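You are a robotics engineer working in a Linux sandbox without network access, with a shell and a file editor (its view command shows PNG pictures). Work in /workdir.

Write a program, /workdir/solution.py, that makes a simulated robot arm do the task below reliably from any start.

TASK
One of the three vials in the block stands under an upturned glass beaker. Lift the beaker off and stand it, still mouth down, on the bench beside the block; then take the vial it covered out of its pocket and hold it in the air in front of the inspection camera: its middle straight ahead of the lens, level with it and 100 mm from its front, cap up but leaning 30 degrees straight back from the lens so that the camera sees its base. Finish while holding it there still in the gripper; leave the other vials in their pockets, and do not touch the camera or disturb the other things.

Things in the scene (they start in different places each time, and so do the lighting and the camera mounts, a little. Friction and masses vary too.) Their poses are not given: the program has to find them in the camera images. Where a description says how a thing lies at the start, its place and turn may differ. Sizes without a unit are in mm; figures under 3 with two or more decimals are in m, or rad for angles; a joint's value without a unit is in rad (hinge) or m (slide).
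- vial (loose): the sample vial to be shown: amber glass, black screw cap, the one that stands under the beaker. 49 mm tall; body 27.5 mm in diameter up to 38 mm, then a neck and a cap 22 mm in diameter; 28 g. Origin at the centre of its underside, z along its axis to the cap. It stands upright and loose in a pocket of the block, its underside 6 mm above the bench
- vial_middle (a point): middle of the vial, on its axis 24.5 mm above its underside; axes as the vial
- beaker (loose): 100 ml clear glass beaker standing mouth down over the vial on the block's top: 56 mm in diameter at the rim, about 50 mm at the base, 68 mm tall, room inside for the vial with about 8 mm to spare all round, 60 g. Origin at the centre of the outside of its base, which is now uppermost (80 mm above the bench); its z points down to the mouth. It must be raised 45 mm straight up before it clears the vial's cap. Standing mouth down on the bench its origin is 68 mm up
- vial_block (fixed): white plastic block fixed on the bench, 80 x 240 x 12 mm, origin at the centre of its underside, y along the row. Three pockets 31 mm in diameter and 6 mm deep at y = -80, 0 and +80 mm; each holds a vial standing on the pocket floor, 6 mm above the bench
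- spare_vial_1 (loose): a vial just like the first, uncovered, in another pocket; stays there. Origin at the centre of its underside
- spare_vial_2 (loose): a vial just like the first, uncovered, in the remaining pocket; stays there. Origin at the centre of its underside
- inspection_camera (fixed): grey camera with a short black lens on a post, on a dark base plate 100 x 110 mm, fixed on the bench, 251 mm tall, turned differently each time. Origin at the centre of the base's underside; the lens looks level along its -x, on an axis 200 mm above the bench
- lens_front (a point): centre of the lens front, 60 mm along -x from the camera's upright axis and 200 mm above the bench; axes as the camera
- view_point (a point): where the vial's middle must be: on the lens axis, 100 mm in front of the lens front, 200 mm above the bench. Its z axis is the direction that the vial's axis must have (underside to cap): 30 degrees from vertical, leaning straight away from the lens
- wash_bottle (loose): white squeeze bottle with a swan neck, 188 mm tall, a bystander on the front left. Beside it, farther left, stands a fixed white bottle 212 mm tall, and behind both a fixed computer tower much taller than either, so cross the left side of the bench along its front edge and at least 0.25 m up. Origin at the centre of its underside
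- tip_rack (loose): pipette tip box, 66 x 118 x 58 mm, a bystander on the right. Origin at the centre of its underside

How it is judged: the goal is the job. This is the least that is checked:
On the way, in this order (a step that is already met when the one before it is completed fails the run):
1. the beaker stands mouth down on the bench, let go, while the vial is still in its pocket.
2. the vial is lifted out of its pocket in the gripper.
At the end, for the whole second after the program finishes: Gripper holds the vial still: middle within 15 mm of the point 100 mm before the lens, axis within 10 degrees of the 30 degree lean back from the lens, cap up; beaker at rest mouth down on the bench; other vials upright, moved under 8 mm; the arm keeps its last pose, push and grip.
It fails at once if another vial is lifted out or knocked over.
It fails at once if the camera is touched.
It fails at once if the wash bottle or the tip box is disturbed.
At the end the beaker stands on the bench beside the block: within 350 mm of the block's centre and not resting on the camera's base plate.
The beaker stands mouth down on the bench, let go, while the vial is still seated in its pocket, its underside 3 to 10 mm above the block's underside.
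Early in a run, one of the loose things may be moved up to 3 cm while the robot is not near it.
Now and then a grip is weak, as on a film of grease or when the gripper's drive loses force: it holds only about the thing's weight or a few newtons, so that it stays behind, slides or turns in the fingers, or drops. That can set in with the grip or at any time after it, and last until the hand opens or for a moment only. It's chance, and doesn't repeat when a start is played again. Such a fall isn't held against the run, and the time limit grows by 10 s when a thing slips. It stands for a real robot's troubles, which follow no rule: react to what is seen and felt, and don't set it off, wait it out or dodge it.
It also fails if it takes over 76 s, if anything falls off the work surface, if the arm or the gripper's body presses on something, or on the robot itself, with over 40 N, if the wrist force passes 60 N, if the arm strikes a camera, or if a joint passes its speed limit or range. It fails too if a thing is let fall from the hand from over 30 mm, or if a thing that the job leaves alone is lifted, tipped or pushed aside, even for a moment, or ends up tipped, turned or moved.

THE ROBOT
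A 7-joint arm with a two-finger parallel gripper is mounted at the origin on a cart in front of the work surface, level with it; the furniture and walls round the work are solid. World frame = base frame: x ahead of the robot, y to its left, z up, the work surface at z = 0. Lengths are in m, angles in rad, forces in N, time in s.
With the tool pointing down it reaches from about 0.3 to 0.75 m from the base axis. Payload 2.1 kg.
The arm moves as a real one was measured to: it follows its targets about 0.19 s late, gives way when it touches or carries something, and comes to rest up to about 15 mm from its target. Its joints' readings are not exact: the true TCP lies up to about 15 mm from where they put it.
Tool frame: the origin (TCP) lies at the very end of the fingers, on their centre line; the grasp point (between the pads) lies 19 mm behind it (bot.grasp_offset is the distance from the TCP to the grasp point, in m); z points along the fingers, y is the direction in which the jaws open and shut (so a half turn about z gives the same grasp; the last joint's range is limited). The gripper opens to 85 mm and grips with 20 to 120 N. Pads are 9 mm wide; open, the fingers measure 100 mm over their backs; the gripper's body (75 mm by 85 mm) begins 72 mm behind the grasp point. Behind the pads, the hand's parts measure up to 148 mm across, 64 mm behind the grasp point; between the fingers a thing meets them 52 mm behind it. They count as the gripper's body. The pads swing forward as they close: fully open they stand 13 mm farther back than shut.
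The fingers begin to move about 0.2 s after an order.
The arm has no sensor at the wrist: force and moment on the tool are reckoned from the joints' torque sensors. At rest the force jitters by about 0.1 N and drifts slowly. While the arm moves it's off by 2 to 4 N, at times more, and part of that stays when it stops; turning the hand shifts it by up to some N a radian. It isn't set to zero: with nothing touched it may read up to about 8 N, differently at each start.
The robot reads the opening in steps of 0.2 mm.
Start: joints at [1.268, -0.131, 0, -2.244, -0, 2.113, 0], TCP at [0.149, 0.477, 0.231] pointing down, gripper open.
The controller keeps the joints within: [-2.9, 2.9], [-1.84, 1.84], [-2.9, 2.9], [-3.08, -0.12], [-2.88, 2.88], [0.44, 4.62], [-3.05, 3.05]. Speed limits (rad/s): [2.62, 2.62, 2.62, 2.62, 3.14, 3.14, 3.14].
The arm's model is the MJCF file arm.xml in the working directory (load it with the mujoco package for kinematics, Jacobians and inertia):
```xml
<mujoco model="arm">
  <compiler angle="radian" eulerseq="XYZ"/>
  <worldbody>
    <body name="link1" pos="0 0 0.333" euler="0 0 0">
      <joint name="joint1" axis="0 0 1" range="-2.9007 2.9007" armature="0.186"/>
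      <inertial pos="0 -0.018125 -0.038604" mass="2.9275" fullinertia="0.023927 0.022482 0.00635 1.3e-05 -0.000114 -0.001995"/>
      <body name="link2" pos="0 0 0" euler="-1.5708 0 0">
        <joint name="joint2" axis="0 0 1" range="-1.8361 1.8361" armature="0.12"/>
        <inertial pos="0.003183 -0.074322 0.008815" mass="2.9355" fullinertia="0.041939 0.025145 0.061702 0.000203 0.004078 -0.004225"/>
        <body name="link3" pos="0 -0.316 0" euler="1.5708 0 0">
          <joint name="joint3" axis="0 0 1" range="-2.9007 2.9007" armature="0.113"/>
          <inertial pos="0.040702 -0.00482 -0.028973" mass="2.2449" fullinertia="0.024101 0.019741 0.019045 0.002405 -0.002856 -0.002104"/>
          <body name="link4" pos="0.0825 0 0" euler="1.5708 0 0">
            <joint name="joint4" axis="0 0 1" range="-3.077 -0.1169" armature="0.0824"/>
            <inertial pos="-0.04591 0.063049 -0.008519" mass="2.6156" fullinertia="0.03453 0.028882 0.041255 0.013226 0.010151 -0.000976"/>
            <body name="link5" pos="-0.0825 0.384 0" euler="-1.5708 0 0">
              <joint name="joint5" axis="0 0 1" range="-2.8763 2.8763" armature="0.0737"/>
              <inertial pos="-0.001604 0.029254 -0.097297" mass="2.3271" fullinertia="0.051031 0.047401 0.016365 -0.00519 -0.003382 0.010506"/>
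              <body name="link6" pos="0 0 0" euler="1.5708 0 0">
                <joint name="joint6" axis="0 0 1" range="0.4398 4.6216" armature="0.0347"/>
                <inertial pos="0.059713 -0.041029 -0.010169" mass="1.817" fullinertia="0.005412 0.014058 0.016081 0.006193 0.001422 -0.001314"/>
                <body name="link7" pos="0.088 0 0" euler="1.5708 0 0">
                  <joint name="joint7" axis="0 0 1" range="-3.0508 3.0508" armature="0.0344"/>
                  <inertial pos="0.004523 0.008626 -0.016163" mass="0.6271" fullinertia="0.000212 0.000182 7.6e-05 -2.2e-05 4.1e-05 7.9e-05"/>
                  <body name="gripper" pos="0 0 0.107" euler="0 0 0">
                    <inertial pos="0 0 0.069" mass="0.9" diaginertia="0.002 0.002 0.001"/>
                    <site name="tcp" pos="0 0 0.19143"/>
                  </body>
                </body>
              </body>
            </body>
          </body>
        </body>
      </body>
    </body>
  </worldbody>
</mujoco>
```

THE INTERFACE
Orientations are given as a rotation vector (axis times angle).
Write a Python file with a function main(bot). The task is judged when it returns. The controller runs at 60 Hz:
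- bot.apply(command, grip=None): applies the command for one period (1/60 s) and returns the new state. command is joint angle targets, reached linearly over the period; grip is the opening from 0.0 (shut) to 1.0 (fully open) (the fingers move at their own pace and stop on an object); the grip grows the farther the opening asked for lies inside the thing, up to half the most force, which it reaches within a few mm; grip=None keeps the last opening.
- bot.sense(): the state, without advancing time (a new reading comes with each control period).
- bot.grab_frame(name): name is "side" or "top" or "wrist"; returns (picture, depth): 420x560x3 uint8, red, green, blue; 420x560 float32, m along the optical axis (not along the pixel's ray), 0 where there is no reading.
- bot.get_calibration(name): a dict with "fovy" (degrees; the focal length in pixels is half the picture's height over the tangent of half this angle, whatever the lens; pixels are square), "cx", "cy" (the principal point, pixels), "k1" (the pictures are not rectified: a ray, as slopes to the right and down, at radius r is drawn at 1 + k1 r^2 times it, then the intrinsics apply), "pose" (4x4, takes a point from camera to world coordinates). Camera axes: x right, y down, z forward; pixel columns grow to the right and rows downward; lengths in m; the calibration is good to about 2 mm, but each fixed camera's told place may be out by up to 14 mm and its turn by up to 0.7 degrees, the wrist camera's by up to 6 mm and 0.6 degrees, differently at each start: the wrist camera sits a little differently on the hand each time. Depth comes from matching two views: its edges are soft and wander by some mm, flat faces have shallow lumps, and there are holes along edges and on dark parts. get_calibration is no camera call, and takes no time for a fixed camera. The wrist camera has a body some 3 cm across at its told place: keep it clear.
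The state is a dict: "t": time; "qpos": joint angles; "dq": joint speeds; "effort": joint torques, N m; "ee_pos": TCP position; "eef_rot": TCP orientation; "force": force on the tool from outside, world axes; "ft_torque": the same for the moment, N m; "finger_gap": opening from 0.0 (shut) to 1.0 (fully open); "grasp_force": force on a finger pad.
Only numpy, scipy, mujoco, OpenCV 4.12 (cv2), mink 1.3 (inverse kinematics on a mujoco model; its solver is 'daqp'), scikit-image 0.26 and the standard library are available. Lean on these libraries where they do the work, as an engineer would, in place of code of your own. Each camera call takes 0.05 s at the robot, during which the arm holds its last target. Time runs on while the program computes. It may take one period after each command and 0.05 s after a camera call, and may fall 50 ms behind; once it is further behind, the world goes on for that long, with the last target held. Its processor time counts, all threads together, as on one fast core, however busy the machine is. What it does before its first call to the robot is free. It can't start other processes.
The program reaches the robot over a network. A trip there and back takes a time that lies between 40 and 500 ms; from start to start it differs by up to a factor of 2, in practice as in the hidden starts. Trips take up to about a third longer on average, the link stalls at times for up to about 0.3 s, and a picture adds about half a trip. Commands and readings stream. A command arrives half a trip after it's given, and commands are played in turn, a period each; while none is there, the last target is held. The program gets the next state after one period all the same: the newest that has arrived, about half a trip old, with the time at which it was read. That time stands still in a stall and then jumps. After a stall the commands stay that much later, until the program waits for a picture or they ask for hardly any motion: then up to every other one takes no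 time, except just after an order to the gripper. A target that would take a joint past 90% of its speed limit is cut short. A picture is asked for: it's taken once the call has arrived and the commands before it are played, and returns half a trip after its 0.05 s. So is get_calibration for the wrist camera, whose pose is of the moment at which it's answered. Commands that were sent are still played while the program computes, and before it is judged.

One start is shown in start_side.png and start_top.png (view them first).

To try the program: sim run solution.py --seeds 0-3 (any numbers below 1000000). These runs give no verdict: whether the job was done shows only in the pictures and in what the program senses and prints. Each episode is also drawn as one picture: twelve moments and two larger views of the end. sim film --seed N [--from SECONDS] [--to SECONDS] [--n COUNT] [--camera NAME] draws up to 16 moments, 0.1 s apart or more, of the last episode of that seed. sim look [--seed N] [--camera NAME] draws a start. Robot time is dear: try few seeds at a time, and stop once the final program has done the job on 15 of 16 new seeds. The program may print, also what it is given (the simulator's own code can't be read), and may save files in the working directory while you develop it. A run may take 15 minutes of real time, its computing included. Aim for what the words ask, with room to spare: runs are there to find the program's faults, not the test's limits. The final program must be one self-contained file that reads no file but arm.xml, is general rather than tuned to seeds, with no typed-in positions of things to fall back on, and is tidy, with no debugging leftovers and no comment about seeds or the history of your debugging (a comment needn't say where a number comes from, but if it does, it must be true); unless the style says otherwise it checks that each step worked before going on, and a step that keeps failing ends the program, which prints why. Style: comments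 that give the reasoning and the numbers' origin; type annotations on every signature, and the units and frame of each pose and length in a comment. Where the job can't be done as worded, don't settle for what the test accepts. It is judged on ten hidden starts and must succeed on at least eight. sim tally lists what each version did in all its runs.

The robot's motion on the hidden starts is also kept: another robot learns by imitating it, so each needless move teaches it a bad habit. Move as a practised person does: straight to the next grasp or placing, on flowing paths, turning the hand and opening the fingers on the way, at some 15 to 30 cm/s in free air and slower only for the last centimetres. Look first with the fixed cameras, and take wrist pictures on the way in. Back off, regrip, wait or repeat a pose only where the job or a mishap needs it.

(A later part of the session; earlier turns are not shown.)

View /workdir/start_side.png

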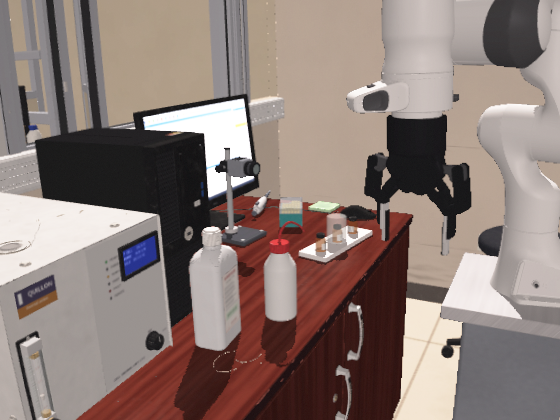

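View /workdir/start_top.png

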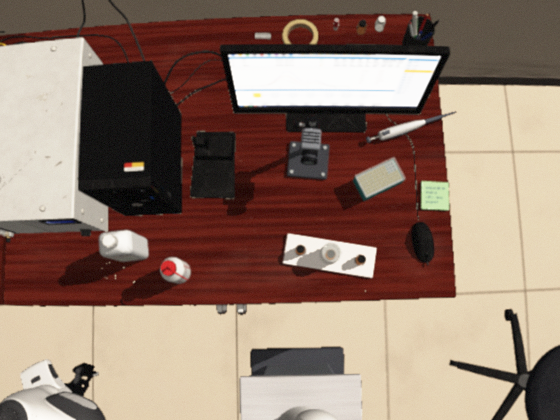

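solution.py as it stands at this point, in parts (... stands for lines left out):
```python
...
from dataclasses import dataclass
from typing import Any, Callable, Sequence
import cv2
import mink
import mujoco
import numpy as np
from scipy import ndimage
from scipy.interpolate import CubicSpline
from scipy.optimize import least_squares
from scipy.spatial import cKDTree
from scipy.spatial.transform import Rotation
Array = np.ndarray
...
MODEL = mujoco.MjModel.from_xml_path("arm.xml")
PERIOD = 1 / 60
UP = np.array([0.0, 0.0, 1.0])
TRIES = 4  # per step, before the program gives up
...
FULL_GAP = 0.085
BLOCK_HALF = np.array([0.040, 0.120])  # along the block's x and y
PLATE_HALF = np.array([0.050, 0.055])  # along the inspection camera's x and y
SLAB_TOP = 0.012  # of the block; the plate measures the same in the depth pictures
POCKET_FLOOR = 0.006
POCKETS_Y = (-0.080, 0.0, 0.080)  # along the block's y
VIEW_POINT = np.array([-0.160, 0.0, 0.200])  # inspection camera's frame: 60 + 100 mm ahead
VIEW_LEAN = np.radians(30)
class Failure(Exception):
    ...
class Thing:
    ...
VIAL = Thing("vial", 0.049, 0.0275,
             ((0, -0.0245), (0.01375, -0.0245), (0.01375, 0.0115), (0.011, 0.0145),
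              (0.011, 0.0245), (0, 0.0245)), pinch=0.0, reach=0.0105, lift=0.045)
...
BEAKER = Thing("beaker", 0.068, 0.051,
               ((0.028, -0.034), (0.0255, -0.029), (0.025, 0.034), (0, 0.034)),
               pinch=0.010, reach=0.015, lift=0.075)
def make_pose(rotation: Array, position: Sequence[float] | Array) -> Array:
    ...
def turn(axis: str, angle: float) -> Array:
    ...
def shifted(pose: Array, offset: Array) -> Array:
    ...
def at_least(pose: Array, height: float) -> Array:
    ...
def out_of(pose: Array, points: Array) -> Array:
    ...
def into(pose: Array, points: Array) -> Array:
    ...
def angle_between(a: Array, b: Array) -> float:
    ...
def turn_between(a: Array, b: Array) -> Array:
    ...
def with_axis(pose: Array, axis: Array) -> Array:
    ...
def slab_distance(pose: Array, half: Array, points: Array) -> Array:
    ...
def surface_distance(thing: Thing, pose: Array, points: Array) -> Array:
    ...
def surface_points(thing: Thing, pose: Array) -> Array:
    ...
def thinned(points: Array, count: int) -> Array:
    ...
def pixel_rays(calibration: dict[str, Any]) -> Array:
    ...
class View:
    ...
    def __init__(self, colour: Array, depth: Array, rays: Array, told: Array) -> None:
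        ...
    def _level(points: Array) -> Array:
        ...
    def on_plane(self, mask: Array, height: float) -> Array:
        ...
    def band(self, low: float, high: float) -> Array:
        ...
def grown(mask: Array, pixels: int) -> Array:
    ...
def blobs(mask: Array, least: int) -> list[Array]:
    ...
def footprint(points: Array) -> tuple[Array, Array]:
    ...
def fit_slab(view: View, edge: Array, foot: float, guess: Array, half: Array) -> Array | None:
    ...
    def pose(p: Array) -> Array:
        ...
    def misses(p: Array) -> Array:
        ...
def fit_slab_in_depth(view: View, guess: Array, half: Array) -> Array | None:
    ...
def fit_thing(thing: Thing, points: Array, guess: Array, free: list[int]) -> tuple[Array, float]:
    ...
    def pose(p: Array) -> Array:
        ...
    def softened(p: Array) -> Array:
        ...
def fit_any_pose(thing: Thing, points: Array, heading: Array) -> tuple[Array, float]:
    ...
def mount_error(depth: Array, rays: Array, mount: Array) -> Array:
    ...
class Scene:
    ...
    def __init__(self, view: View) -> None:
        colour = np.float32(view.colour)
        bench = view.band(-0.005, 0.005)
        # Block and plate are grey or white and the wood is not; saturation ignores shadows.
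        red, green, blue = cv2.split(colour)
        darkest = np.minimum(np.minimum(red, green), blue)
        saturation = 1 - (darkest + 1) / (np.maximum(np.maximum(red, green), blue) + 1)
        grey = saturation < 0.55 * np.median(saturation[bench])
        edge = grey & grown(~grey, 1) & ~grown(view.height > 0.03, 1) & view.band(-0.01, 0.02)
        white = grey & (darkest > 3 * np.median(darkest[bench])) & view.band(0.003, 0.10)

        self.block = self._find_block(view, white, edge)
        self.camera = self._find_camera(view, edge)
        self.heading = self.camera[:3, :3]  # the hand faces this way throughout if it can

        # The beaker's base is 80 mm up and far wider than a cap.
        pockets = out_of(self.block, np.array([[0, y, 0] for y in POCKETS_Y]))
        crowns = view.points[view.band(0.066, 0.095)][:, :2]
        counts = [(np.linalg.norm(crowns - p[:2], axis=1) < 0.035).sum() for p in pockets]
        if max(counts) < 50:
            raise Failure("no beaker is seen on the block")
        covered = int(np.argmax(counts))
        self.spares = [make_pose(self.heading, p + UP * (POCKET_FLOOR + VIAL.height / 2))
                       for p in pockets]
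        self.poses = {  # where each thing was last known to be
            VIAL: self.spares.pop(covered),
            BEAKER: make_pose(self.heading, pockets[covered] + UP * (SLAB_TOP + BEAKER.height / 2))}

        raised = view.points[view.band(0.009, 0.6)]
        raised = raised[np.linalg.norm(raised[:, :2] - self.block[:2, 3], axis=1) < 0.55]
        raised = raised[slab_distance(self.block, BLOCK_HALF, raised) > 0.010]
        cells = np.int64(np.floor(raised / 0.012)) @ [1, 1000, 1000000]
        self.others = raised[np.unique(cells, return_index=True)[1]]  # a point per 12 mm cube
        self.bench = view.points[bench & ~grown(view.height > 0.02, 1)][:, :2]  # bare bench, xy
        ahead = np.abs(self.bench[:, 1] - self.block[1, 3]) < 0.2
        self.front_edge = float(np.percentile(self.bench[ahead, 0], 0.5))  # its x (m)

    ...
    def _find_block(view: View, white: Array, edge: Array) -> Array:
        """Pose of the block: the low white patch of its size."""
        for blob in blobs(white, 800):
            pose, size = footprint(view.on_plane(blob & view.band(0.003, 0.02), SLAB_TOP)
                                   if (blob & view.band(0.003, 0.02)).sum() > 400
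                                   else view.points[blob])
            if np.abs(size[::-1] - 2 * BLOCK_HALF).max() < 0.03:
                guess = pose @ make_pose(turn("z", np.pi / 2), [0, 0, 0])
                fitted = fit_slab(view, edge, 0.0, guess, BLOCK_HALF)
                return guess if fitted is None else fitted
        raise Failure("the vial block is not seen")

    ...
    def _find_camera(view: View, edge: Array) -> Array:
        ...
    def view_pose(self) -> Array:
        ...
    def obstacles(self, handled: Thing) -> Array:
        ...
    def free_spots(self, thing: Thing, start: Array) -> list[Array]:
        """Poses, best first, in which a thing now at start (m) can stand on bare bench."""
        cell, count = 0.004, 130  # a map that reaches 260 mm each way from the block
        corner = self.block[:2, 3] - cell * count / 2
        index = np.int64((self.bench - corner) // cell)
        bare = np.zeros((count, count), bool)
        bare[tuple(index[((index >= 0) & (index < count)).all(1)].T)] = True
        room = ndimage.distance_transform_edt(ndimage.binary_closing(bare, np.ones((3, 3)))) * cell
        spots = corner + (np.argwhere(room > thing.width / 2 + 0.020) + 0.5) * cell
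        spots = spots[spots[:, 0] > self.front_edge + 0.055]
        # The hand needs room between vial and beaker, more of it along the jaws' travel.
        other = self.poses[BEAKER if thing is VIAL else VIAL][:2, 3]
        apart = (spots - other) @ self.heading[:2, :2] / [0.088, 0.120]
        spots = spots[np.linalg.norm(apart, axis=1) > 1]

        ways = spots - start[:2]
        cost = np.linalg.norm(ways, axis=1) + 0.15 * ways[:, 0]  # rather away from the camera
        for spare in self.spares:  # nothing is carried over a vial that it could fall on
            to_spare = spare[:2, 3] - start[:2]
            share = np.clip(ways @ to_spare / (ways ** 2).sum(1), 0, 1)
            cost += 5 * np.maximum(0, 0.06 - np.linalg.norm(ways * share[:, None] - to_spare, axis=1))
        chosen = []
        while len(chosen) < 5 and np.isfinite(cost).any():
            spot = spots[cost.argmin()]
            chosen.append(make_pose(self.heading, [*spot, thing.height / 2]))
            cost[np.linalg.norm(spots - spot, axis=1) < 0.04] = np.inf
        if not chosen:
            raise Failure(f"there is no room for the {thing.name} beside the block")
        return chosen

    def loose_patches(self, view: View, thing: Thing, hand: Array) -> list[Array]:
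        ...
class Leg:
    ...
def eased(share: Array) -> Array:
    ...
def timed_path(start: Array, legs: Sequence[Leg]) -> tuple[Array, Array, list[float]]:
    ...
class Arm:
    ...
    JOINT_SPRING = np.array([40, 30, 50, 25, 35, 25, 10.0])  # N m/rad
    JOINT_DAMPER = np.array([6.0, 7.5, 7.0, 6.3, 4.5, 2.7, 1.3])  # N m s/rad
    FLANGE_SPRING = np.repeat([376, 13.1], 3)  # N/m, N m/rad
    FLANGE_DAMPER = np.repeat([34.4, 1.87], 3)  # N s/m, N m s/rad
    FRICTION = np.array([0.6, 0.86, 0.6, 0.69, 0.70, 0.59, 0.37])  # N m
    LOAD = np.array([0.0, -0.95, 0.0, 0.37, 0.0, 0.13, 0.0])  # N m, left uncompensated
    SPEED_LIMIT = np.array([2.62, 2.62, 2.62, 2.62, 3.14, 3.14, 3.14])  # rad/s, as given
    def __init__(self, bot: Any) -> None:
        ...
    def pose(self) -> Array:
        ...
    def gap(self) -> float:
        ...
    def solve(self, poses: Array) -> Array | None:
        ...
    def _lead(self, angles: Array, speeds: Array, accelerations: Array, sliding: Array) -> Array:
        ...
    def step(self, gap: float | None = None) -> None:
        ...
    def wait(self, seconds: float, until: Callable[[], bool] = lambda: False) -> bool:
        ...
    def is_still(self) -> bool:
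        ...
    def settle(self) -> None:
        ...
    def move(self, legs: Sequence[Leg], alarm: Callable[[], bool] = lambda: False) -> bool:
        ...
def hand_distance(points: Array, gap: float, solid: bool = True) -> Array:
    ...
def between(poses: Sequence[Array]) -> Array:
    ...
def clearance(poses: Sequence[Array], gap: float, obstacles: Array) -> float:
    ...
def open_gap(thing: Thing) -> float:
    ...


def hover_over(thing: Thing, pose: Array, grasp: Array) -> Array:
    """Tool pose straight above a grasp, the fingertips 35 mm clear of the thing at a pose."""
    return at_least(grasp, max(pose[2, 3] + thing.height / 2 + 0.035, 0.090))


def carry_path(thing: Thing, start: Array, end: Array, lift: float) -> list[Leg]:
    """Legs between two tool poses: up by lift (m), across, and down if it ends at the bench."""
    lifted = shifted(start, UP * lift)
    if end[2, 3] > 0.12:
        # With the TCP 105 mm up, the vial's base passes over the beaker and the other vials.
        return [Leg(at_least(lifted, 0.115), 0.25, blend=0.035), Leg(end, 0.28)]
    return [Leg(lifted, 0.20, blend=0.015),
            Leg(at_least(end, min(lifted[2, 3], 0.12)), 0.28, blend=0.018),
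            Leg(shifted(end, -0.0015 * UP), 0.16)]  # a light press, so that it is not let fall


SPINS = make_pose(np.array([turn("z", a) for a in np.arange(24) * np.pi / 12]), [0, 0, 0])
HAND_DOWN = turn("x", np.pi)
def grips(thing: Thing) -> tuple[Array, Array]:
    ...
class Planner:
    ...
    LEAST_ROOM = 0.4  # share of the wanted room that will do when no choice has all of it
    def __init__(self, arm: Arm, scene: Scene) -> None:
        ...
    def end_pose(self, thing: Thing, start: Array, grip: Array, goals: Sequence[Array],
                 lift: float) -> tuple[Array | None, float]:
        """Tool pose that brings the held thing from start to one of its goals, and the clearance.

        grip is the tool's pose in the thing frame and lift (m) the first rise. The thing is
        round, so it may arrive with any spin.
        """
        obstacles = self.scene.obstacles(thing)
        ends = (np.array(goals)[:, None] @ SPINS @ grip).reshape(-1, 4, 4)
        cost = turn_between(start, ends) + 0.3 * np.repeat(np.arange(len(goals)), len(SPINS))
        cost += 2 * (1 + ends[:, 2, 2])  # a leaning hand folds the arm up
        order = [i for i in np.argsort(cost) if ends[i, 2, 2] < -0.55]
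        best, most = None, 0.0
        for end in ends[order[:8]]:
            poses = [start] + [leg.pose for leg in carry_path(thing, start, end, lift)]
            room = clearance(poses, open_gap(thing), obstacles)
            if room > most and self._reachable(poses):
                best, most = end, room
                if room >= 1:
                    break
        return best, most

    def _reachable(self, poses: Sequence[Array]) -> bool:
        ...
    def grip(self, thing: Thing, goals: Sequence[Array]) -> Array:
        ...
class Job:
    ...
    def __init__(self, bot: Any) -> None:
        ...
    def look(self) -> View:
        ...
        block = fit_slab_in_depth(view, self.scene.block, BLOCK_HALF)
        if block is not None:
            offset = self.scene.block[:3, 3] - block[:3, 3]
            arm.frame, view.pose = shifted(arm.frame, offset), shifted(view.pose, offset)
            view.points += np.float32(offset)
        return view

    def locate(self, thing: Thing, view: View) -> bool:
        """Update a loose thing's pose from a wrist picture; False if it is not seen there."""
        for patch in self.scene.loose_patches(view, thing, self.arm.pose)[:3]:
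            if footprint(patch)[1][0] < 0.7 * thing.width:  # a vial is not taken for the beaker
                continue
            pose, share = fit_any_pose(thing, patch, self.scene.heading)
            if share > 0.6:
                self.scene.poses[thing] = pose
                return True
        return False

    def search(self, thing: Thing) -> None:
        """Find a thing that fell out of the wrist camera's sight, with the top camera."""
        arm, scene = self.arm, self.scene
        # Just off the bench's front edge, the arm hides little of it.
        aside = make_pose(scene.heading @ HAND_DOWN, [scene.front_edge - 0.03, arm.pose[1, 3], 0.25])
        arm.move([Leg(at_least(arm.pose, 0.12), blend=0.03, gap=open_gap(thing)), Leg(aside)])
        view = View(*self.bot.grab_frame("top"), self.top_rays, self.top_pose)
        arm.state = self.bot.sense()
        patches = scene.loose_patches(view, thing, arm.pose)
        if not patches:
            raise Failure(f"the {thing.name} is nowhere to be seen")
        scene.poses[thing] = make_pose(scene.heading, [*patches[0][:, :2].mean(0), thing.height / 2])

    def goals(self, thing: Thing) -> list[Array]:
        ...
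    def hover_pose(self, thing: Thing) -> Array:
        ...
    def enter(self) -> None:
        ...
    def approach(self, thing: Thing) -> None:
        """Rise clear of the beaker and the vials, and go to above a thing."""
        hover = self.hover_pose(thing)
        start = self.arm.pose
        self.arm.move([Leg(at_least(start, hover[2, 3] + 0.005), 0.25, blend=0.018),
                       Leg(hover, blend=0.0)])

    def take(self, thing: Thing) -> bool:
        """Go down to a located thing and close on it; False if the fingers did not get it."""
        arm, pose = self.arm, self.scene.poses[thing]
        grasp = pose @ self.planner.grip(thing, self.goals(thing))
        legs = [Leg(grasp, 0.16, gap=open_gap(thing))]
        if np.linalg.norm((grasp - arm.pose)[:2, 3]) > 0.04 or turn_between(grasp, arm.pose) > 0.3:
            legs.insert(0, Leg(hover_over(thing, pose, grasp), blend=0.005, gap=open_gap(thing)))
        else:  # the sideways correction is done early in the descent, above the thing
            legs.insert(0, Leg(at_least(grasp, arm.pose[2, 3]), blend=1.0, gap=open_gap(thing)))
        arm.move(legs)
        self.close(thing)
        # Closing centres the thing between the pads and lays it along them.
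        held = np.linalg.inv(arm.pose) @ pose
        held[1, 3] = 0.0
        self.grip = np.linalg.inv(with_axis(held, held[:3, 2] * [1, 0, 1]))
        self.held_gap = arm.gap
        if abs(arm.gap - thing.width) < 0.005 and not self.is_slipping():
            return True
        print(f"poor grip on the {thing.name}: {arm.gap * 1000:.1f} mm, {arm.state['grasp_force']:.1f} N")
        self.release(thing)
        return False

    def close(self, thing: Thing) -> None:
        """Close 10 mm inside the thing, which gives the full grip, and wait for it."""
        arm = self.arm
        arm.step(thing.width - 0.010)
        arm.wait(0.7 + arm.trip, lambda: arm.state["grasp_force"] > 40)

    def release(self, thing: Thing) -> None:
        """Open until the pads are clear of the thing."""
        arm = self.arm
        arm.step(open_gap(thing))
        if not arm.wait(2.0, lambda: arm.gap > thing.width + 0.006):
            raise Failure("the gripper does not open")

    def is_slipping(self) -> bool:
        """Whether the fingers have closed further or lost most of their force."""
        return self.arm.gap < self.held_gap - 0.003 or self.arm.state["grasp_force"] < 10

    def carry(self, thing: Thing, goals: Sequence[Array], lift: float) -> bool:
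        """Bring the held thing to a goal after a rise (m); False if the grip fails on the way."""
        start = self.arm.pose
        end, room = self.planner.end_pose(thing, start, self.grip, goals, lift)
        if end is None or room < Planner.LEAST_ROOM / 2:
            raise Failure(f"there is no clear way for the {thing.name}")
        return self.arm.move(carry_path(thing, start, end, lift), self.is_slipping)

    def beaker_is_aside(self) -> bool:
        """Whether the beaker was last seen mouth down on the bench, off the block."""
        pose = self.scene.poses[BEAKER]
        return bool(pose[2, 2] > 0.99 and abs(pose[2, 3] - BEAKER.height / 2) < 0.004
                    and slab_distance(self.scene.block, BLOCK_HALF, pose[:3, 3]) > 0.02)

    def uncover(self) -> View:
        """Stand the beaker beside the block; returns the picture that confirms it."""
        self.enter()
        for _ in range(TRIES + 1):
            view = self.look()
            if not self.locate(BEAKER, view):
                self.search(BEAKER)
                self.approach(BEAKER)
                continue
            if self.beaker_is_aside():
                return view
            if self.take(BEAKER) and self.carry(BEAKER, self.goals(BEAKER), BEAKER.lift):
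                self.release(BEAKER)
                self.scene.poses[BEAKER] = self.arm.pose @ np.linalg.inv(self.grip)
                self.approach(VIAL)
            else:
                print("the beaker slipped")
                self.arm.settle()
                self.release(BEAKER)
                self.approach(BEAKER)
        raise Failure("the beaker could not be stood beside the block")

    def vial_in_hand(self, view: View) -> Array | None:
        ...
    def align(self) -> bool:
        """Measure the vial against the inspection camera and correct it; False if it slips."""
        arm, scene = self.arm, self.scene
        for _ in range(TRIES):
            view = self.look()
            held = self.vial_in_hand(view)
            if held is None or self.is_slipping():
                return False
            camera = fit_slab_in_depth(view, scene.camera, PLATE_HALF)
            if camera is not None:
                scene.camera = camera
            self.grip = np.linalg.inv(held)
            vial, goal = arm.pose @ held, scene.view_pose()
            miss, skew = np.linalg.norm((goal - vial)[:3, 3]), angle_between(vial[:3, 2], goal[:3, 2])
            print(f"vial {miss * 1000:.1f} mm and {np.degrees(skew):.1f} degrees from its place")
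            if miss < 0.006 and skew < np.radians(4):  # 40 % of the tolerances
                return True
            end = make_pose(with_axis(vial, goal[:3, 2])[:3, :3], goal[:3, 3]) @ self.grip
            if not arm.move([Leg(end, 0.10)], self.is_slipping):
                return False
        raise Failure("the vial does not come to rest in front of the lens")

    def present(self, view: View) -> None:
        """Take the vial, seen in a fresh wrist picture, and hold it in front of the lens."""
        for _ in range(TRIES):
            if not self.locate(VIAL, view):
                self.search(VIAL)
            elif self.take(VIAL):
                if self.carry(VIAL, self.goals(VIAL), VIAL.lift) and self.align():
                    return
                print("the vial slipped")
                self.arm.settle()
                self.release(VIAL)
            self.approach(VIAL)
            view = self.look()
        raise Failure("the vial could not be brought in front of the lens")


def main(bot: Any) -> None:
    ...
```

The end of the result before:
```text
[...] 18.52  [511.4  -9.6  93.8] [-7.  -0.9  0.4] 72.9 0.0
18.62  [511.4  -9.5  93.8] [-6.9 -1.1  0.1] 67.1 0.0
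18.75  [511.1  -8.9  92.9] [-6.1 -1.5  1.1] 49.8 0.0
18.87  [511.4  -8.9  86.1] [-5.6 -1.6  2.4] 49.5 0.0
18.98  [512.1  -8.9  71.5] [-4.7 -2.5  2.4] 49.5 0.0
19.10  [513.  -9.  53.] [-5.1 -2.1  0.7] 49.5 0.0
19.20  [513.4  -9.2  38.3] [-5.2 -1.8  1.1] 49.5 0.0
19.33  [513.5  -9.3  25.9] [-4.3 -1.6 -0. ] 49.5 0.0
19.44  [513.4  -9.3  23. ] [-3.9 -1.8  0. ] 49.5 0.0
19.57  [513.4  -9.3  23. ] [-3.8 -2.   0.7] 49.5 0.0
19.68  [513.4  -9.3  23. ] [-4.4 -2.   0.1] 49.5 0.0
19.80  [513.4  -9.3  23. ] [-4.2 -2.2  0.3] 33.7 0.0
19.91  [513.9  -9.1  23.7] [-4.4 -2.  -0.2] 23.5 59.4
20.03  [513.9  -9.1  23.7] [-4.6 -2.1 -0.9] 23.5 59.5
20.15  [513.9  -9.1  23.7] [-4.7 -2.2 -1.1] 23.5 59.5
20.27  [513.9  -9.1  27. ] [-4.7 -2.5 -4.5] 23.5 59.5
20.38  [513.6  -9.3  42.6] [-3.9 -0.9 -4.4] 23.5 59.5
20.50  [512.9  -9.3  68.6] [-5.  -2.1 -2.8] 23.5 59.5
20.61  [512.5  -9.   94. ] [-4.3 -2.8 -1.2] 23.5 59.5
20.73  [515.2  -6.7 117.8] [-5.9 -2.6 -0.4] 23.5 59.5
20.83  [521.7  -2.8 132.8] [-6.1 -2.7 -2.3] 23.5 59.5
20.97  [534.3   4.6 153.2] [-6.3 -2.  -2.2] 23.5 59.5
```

```bash
cd /workdir; cat > ed.py <<'E'
s=open('solution.py').read()
def rep(a,b):
    global s
    assert s.count(a)==1,(s.count(a),a)
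    s=s.replace(a,b)
def span(a,b,new):
    global s
    i=s.index(a);j=s.index(b,i);s=s[:i]+new+s[j:]
def save():
    open('solution.py','w').write(s);open('dev.py','w').write(s+open('foot.py').read())
E
cat > e1.py <<'E'
from ed import *
rep("        bench = view.band(-0.005, 0.005)\n","        bench = blobs(view.band(-0.006, 0.006), 1)[0]  # the cart is as high, but smaller\n")
span("        for blob in blobs(white, 800):","            if np.abs(size[::-1]","""        for blob in blobs(white, 800):
            pose, size = footprint(view.points[blob])
""")
span("    def locate(self","    def search(",'''    def locate(self, thing: Thing, view: View) -> bool:
        """Update a loose thing's pose from a wrist picture; False if it is not seen there."""
        scene = self.scene
        last = scene.poses[thing]
        for patch in scene.loose_patches(view, thing, self.arm.pose)[:3]:
            if footprint(patch)[1][0] < 0.7 * thing.width:  # a vial is not taken for the beaker
                continue
            # If it stands about where it was, a part of its wall is enough to go by.
            pose, share = fit_thing(thing, patch, make_pose(scene.heading, last[:3, 3]), [0, 1])
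            if share < 0.8 or np.linalg.norm((pose - last)[:3, 3]) > 0.012:
                pose, share = fit_any_pose(thing, patch, scene.heading)
            if share > 0.6:
                scene.poses[thing] = pose
                return True
        return False

''')
span("        start = self.arm.pose\n        self.arm.move([Leg(at_least(start","    def take(",'''        self.arm.move([Leg(at_least(self.arm.pose, hover[2, 3] + 0.005), 0.25, blend=0.018),
                       Leg(hover, gap=open_gap(thing))])

''')
span("        self.close(thing)\n","    def release(",'''        for _ in range(2):  # a weak grip is renewed on the spot; a miss needs a new picture
            self.close(thing)
            if not self.holds(thing):
                break
            if not self.is_slipping():
                # Closing centres the thing between the pads and lays it along them.
                held = np.linalg.inv(arm.pose) @ pose
                held[1, 3] = 0.0
                self.grip = np.linalg.inv(with_axis(held, held[:3, 2] * [1, 0, 1]))
                return True
            print(f"weak grip on the {thing.name}")
            self.release(thing)
        return False

    def close(self, thing: Thing) -> None:
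        """Close 15 mm inside the thing, which gives the full 60 N, and wait for most of that."""
        arm = self.arm
        arm.step(thing.width - 0.015)
        arm.wait(0.7 + arm.trip, lambda: arm.state["grasp_force"] > 45)
        self.held_gap = arm.gap

''')
span("    def is_slipping(","    def beaker_is_aside",'''    def holds(self, thing: Thing) -> bool:
        """Whether the opening fits the thing. Under full force it reads up to 4 mm short."""
        return -0.011 < self.arm.gap - thing.width < 0.006

    def is_slipping(self) -> bool:
        """Whether the fingers have closed further or lost most of their force."""
        return self.arm.gap < self.held_gap - 0.003 or self.arm.state["grasp_force"] < 15

    def carry(self, thing: Thing, goals: Sequence[Array], lift: float,
              alarm: Callable[[], bool]) -> bool:
        """Bring the held thing to a goal after a rise (m); False if the alarm stops it."""
        start = self.arm.pose
        end, room = self.planner.end_pose(thing, start, self.grip, goals, lift)
        if end is None or room < Planner.LEAST_ROOM / 2:
            raise Failure(f"there is no clear way for the {thing.name}")
        return self.arm.move(carry_path(start, end, lift), alarm)

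    def let_go(self, thing: Thing) -> None:
        """Release a thing that has been set down, and note where it stands."""
        self.release(thing)
        pose = self.arm.pose @ np.linalg.inv(self.grip)
        on_block = slab_distance(self.scene.block, BLOCK_HALF, pose[:3, 3]) < 0
        pose[2, 3] = self.scene.poses[thing][2, 3] if on_block else thing.height / 2
        self.scene.poses[thing] = pose

    def recover(self, thing: Thing) -> None:
        """After a slip: set the thing down if it is still in the fingers, open, go above it."""
        arm = self.arm
        print(f"the {thing.name} slipped")
        arm.settle()
        if self.holds(thing):
            taken_at = self.scene.poses[thing] @ self.grip
            if np.linalg.norm((taken_at - arm.pose)[:2, 3]) < 0.012 and arm.pose[2, 3] < 0.13:
                arm.move([Leg(at_least(taken_at, arm.pose[2, 3]), blend=1.0), Leg(taken_at, 0.12)])
            elif arm.pose[2, 3] > 0.04:
                self.carry(thing, self.scene.free_spots(thing, arm.pose[:3, 3]), 0.0,
                           lambda: not self.holds(thing))
        if self.holds(thing):
            self.let_go(thing)
        else:
            self.release(thing)
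        self.approach(thing)

''')
span("            if self.take(BEAKER) and","        raise Failure(\"the beaker could",'''            if not self.take(BEAKER):
                self.release(BEAKER)
                self.approach(BEAKER)
            elif self.carry(BEAKER, self.goals(BEAKER), BEAKER.lift, self.is_slipping):
                self.let_go(BEAKER)
                self.approach(VIAL)
            else:
                self.recover(BEAKER)
''')
span("                self.search(VIAL)\n","            view = self.look()\n        raise",'''                self.search(VIAL)
                self.approach(VIAL)
            elif not self.take(VIAL):
                self.release(VIAL)
                self.approach(VIAL)
            elif self.carry(VIAL, self.goals(VIAL), VIAL.lift, self.is_slipping) and self.align():
                return
            else:
                self.recover(VIAL)
''')
rep("def carry_path(thing: Thing, start","def carry_path(start")
rep("carry_path(thing, start, end, lift)]","carry_path(start, end, lift)]")
rep("-0.0015 * UP","-0.0005 * UP")
rep("/ (ways ** 2).sum(1), 0, 1)","/ ((ways ** 2).sum(1) + 1e-9), 0, 1)")
save()
E
python e1.py; cat > t4.py <<'E'
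import pickle,glob
from solution import *
for f in sorted(glob.glob('d/g_*')):
    im,dep,c=pickle.load(open(f,'rb'))['top'];sc=Scene(View(im,dep,pixel_rays(c),c['pose']));print(sc.front_edge,sc.block[:2,3])
E
python t4.py && sim run dev.py --seeds 2-7
```

```text
0.3608224391937256 [ 0.51620083 -0.07496728]
0.3565429747104645 [ 0.497575   -0.07458165]
0.3500005602836609 [ 0.59079416 -0.08309226]
0.3395625650882721 [0.49352799 0.01460281]
0.3478342294692993 [0.50451833 0.07550349]
0.3388212323188782 [ 0.48019458 -0.00340553]
seed 2: ran (22.33 s, 0.28 s of it while the program computed)
  peaks (forces smoothed over 0.04 s; joint_speed as a share of its limit): {'wrist_N': 15.92, 'joint_speed': 0.57}
  printed:
     4.3 look err [ 0.7 -0.2  0.5] 0.2deg gap 85.1 F 0 pics 2
         locate beaker True [518.8 -74.8  46. ] [  0.   0. 100.]
     5.9 close err [ 2.  -0.4  1.8] 0.3deg gap 49.6 F 65 pics 2
     8.4 release err [ 2.3 -0.2  3.7] 0.3deg gap 58.9 F 0 pics 2
     9.9 look err [ 1.  -0.6  0.5] 0.2deg gap 49.5 F 0 pics 3
         locate beaker True [430.5 -74.3  34. ] [  0.   0. 100.]
         locate vial True [517.6 -74.2  30.5] [  0.   0. 100.]
     11.6 close err [ 1.3 -0.6  1.1] 0.2deg gap 23.5 F 60 pics 3
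     13.3 look err [ 0.5  0.2 -0.3] 0.3deg gap 25.5 F 15 pics 4
     13.3 vial_in_hand err [ 0.5  0.2 -0.3] 0.3deg gap 25.5 F 15 pics 4 [-1.6 -0.  -9.1] [   1.9    0.  -100. ] [-1.  -0.  -9.4] [   0.3    0.  -100. ]
    the vial slipped
     15.9 release err [ 0.6 -0.   0. ] 0.1deg gap 36.5 F 0 pics 4
     17.3 look err [ 3.4  0.7 -0.3] 0.6deg gap 49.5 F 0 pics 5
         locate vial True [ 591.2 -101.3   24.5] [  0.   0. 100.]
     19.1 close err [ 1.2 -0.6  1.5] 0.2deg gap 23.5 F 60 pics 5
     20.9 look err [0.1 0.6 0. ] 0.3deg gap 23.5 F 61 pics 6
     20.9 vial_in_hand err [0.1 0.6 0. ] 0.3deg gap 23.5 F 61 pics 6 [-1.5 -0.  -8.5] [   2.   -0. -100.] [-1. -0. -9.] [   0.3   -0.  -100. ]
    vial 3.5 mm and 1.0 degrees from its place
    d/r_35094.pkl
seed 3: ran (22.46 s, 0.49 s of it while the program computed)
  peaks (forces smoothed over 0.04 s; joint_speed as a share of its limit): {'wrist_N': 7.99, 'joint_speed': 0.76}
  printed:
     4.3 look err [-0.1 -1.1  0. ] 0.2deg gap 85.1 F 0 pics 2
         locate beaker True [597.5  -2.7  46. ] [  0.   0. 100.]
     6.0 close err [ 0.5 -0.6  0.8] 0.1deg gap 50.3 F 54 pics 2
     10.8 release err [1.7 0.3 2. ] 0.1deg gap 58.4 F 0 pics 2
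     13.6 look err [-0.3 -0.2 -0.1] 0.1deg gap 49.5 F 0 pics 3
         locate beaker True [514.1  14.6  34. ] [  0.   0. 100.]
         locate vial True [599.7  -3.2  30.5] [  0.   0. 100.]
     15.3 close err [ 0.6 -0.4  0.7] 0.1deg gap 23.3 F 60 pics 3
     21.0 look err [-0.5 -0.4 -1.1] 0.4deg gap 23.3 F 59 pics 4
     21.0 vial_in_hand err [-0.5 -0.4 -1.1] 0.4deg gap 23.3 F 59 pics 4 [ -2.5  -0.  -10.2] [ 36.7  -0.  -93. ] [ -0.8  -0.  -10.1] [ 34.2  -0.  -94. ]
    vial 2.0 mm and 0.9 degrees from its place
    d/r_36526.pkl
seed 4: ran (15.66 s, 0.19 s of it while the program computed)
  peaks (forces smoothed over 0.04 s; joint_speed as a share of its limit): {'wrist_N': 11.01, 'joint_speed': 0.41}
  printed:
     4.0 look err [ 0.9 -0.2  0.6] 0.2deg gap 85.1 F 0 pics 2
         locate beaker True [483.1  -1.3  46. ] [  0.   0. 100.]
     5.8 close err [ 2.1 -0.4  1.8] 0.3deg gap 50.2 F 64 pics 2
     8.4 release err [ 1.8 -0.4  2.3] 0.2deg gap 59.7 F 0 pics 2
     10.1 look err [ 1.  -0.5  0.4] 0.2deg gap 49.5 F 0 pics 3
         locate beaker True [400.7  44.7  34. ] [  0.   0. 100.]
         locate vial True [481.5  -2.6  30.5] [  0.   0. 100.]
     11.7 close err [ 1.2 -0.5  1. ] 0.2deg gap 23.6 F 62 pics 3
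     13.5 look err [-0.2 -1.1 -1.1] 0.2deg gap 23.6 F 60 pics 4
     13.5 vial_in_hand err [-0.2 -1.1 -1.1] 0.2deg gap 23.6 F 60 pics 4 [-2.   0.  -9.7] [   3.   -0. -100.] [-1.2  0.  -9.5] [   0.3   -0.  -100. ]
    vial 6.2 mm and 1.9 degrees from its place
     14.2 look err [-0.4 -1.  -0.7] 0.2deg gap 23.6 F 60 pics 5
     14.2 vial_in_hand err [-0.4 -1.  -0.7] 0.2deg gap 23.6 F 60 pics 5 [-1.9  0.  -9.5] [   2.4   -0.  -100. ] [-2.   0.  -9.7] [   3.   -0. -100.]
    vial 0.8 mm and 0.4 degrees from its place
    d/r_36149.pkl
seed 5: ran (19.42 s, 0.61 s of it while the program computed)
  peaks (forces smoothed over 0.04 s; joint_speed as a share of its limit): {'wrist_N': 20.01, 'joint_speed': 0.73}
  printed:
     3.9 look err [ 0.6 -0.7  0.6] 0.1deg gap 85.1 F 0 pics 2
         locate beaker True [492.6  -3.5  46. ] [  0.   0. 100.]
     5.6 close err [ 1.2 -0.7  1.1] 0.1deg gap 50.5 F 57 pics 2
     5.6-6.3 move aborted 0.03663559718969555 0.0 [496.7  -4.3  88.5]
    the beaker slipped
     6.9 release err [82.4 18.4 70. ] 0.5deg gap 58.0 F 0 pics 2
     7.8 look err [ 0.  -0.6 -0.2] 0.2deg gap 72.9 F 0 pics 3
         locate beaker True [495.3  -5.8  46. ] [  0.   0. 100.]
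     9.5 close err [ 1.2 -0.7  1. ] 0.1deg gap 50.3 F 52 pics 3
     12.0 release err [1.6 0.  3.4] 0.2deg gap 58.0 F 0 pics 3
     13.5 look err [ 0.9 -0.9  0.4] 0.2deg gap 49.5 F 0 pics 4
         locate beaker True [410.4 -23.5  34. ] [  0.   0. 100.]
         locate vial True [495.2  -2.9  30.5] [  0.   0. 100.]
     15.2 close err [ 1.2 -0.5  1.1] 0.2deg gap 23.5 F 61 pics 4
     18.0 look err [-1.5  0.6  1.6] 0.6deg gap 23.5 F 59 pics 5
     18.0 vial_in_hand err [-1.5  0.6  1.6] 0.6deg gap 23.5 F 59 pics 5 [-1.8 -0.  -8.7] [ 19.   -0.  -98.2] [-1.2 -0.  -9.7] [ 17.5  -0.  -98.5]
    vial 2.6 mm and 0.7 degrees from its place
    d/r_33842.pkl
seed 6: ran (14.2 s, 0.3 s of it while the program computed)
  peaks (forces smoothed over 0.04 s; joint_speed as a share of its limit): {'wrist_N': 9.23, 'joint_speed': 0.56}
  printed:
     3.7 look err [ 0.3 -0.4  0.3] 0.1deg gap 85.1 F 0 pics 2
         locate beaker True [550.6  76.8  46. ] [  0.   0. 100.]
     5.4 close err [ 1.7 -0.5  1.4] 0.2deg gap 48.8 F 67 pics 2
     7.8 release err [ 1.5 -0.6  1.9] 0.2deg gap 57.2 F 0 pics 2
     9.3 look err [ 0.9 -0.9  0.4] 0.2deg gap 49.5 F 0 pics 3
         locate beaker True [462.3  66.8  34. ] [  0.   0. 100.]
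         locate vial True [551.1  79.2  30.5] [  0.   0. 100.]
     11.0 close err [ 1.4 -0.9  1.3] 0.2deg gap 23.6 F 62 pics 3
     12.8 look err [ 1.5 -1.4  0.3] 0.5deg gap 23.6 F 60 pics 4
     12.8 vial_in_hand err [ 1.5 -1.4  0.3] 0.5deg gap 23.6 F 60 pics 4 [-3.1  0.  -8.6] [   1.1   -0.  -100. ] [-1.5  0.  -9.3] [   0.2   -0.  -100. ]
    vial 4.1 mm and 0.8 degrees from its place
    d/r_34266.pkl
seed 7: ran (15.14 s, 0.19 s of it while the program computed)
  peaks (forces smoothed over 0.04 s; joint_speed as a share of its limit): {'wrist_N': 11.05, 'joint_speed': 0.39}
  printed:
     4.0 look err [ 0.9 -0.3  0.6] 0.2deg gap 85.1 F 0 pics 2
         locate beaker True [485.2  42.9  46. ] [  0.   0. 100.]
     5.7 close err [ 2.2 -0.1  1.8] 0.3deg gap 50.2 F 64 pics 2
     8.2 release err [ 2.  -0.2  2.5] 0.3deg gap 57.4 F 0 pics 2
     9.9 look err [ 0.8 -0.5  0.3] 0.2deg gap 49.5 F 0 pics 3
         locate beaker True [411.5 110.1  34. ] [  0.   0. 100.]
         locate vial True [483.9  42.8  30.5] [  0.   0. 100.]
     11.6 close err [ 1.7 -0.8  1.7] 0.2deg gap 23.5 F 59 pics 3
     13.7 look err [-0.6  0.1 -0.9] 0.2deg gap 23.5 F 59 pics 4
     13.7 vial_in_hand err [-0.6  0.1 -0.9] 0.2deg gap 23.5 F 59 pics 4 [-2.9  0.  -8.8] [   2.7   -0.  -100. ] [-1.7  0.  -8.9] [   0.4   -0.  -100. ]
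    vial 2.7 mm and 1.3 degrees from its place
    d/r_35697.pkl
seed 2 drawn, picture: /workdir/pics/film_19_2.png
seed 3 drawn, picture: /workdir/pics/film_19_3.png
seed 4 drawn, picture: /workdir/pics/film_19_4.png
seed 5 drawn, picture: /workdir/pics/film_19_5.png
seed 6 drawn, picture: /workdir/pics/film_19_6.png
seed 7 drawn, picture: /workdir/pics/film_19_7.png
6 run
```

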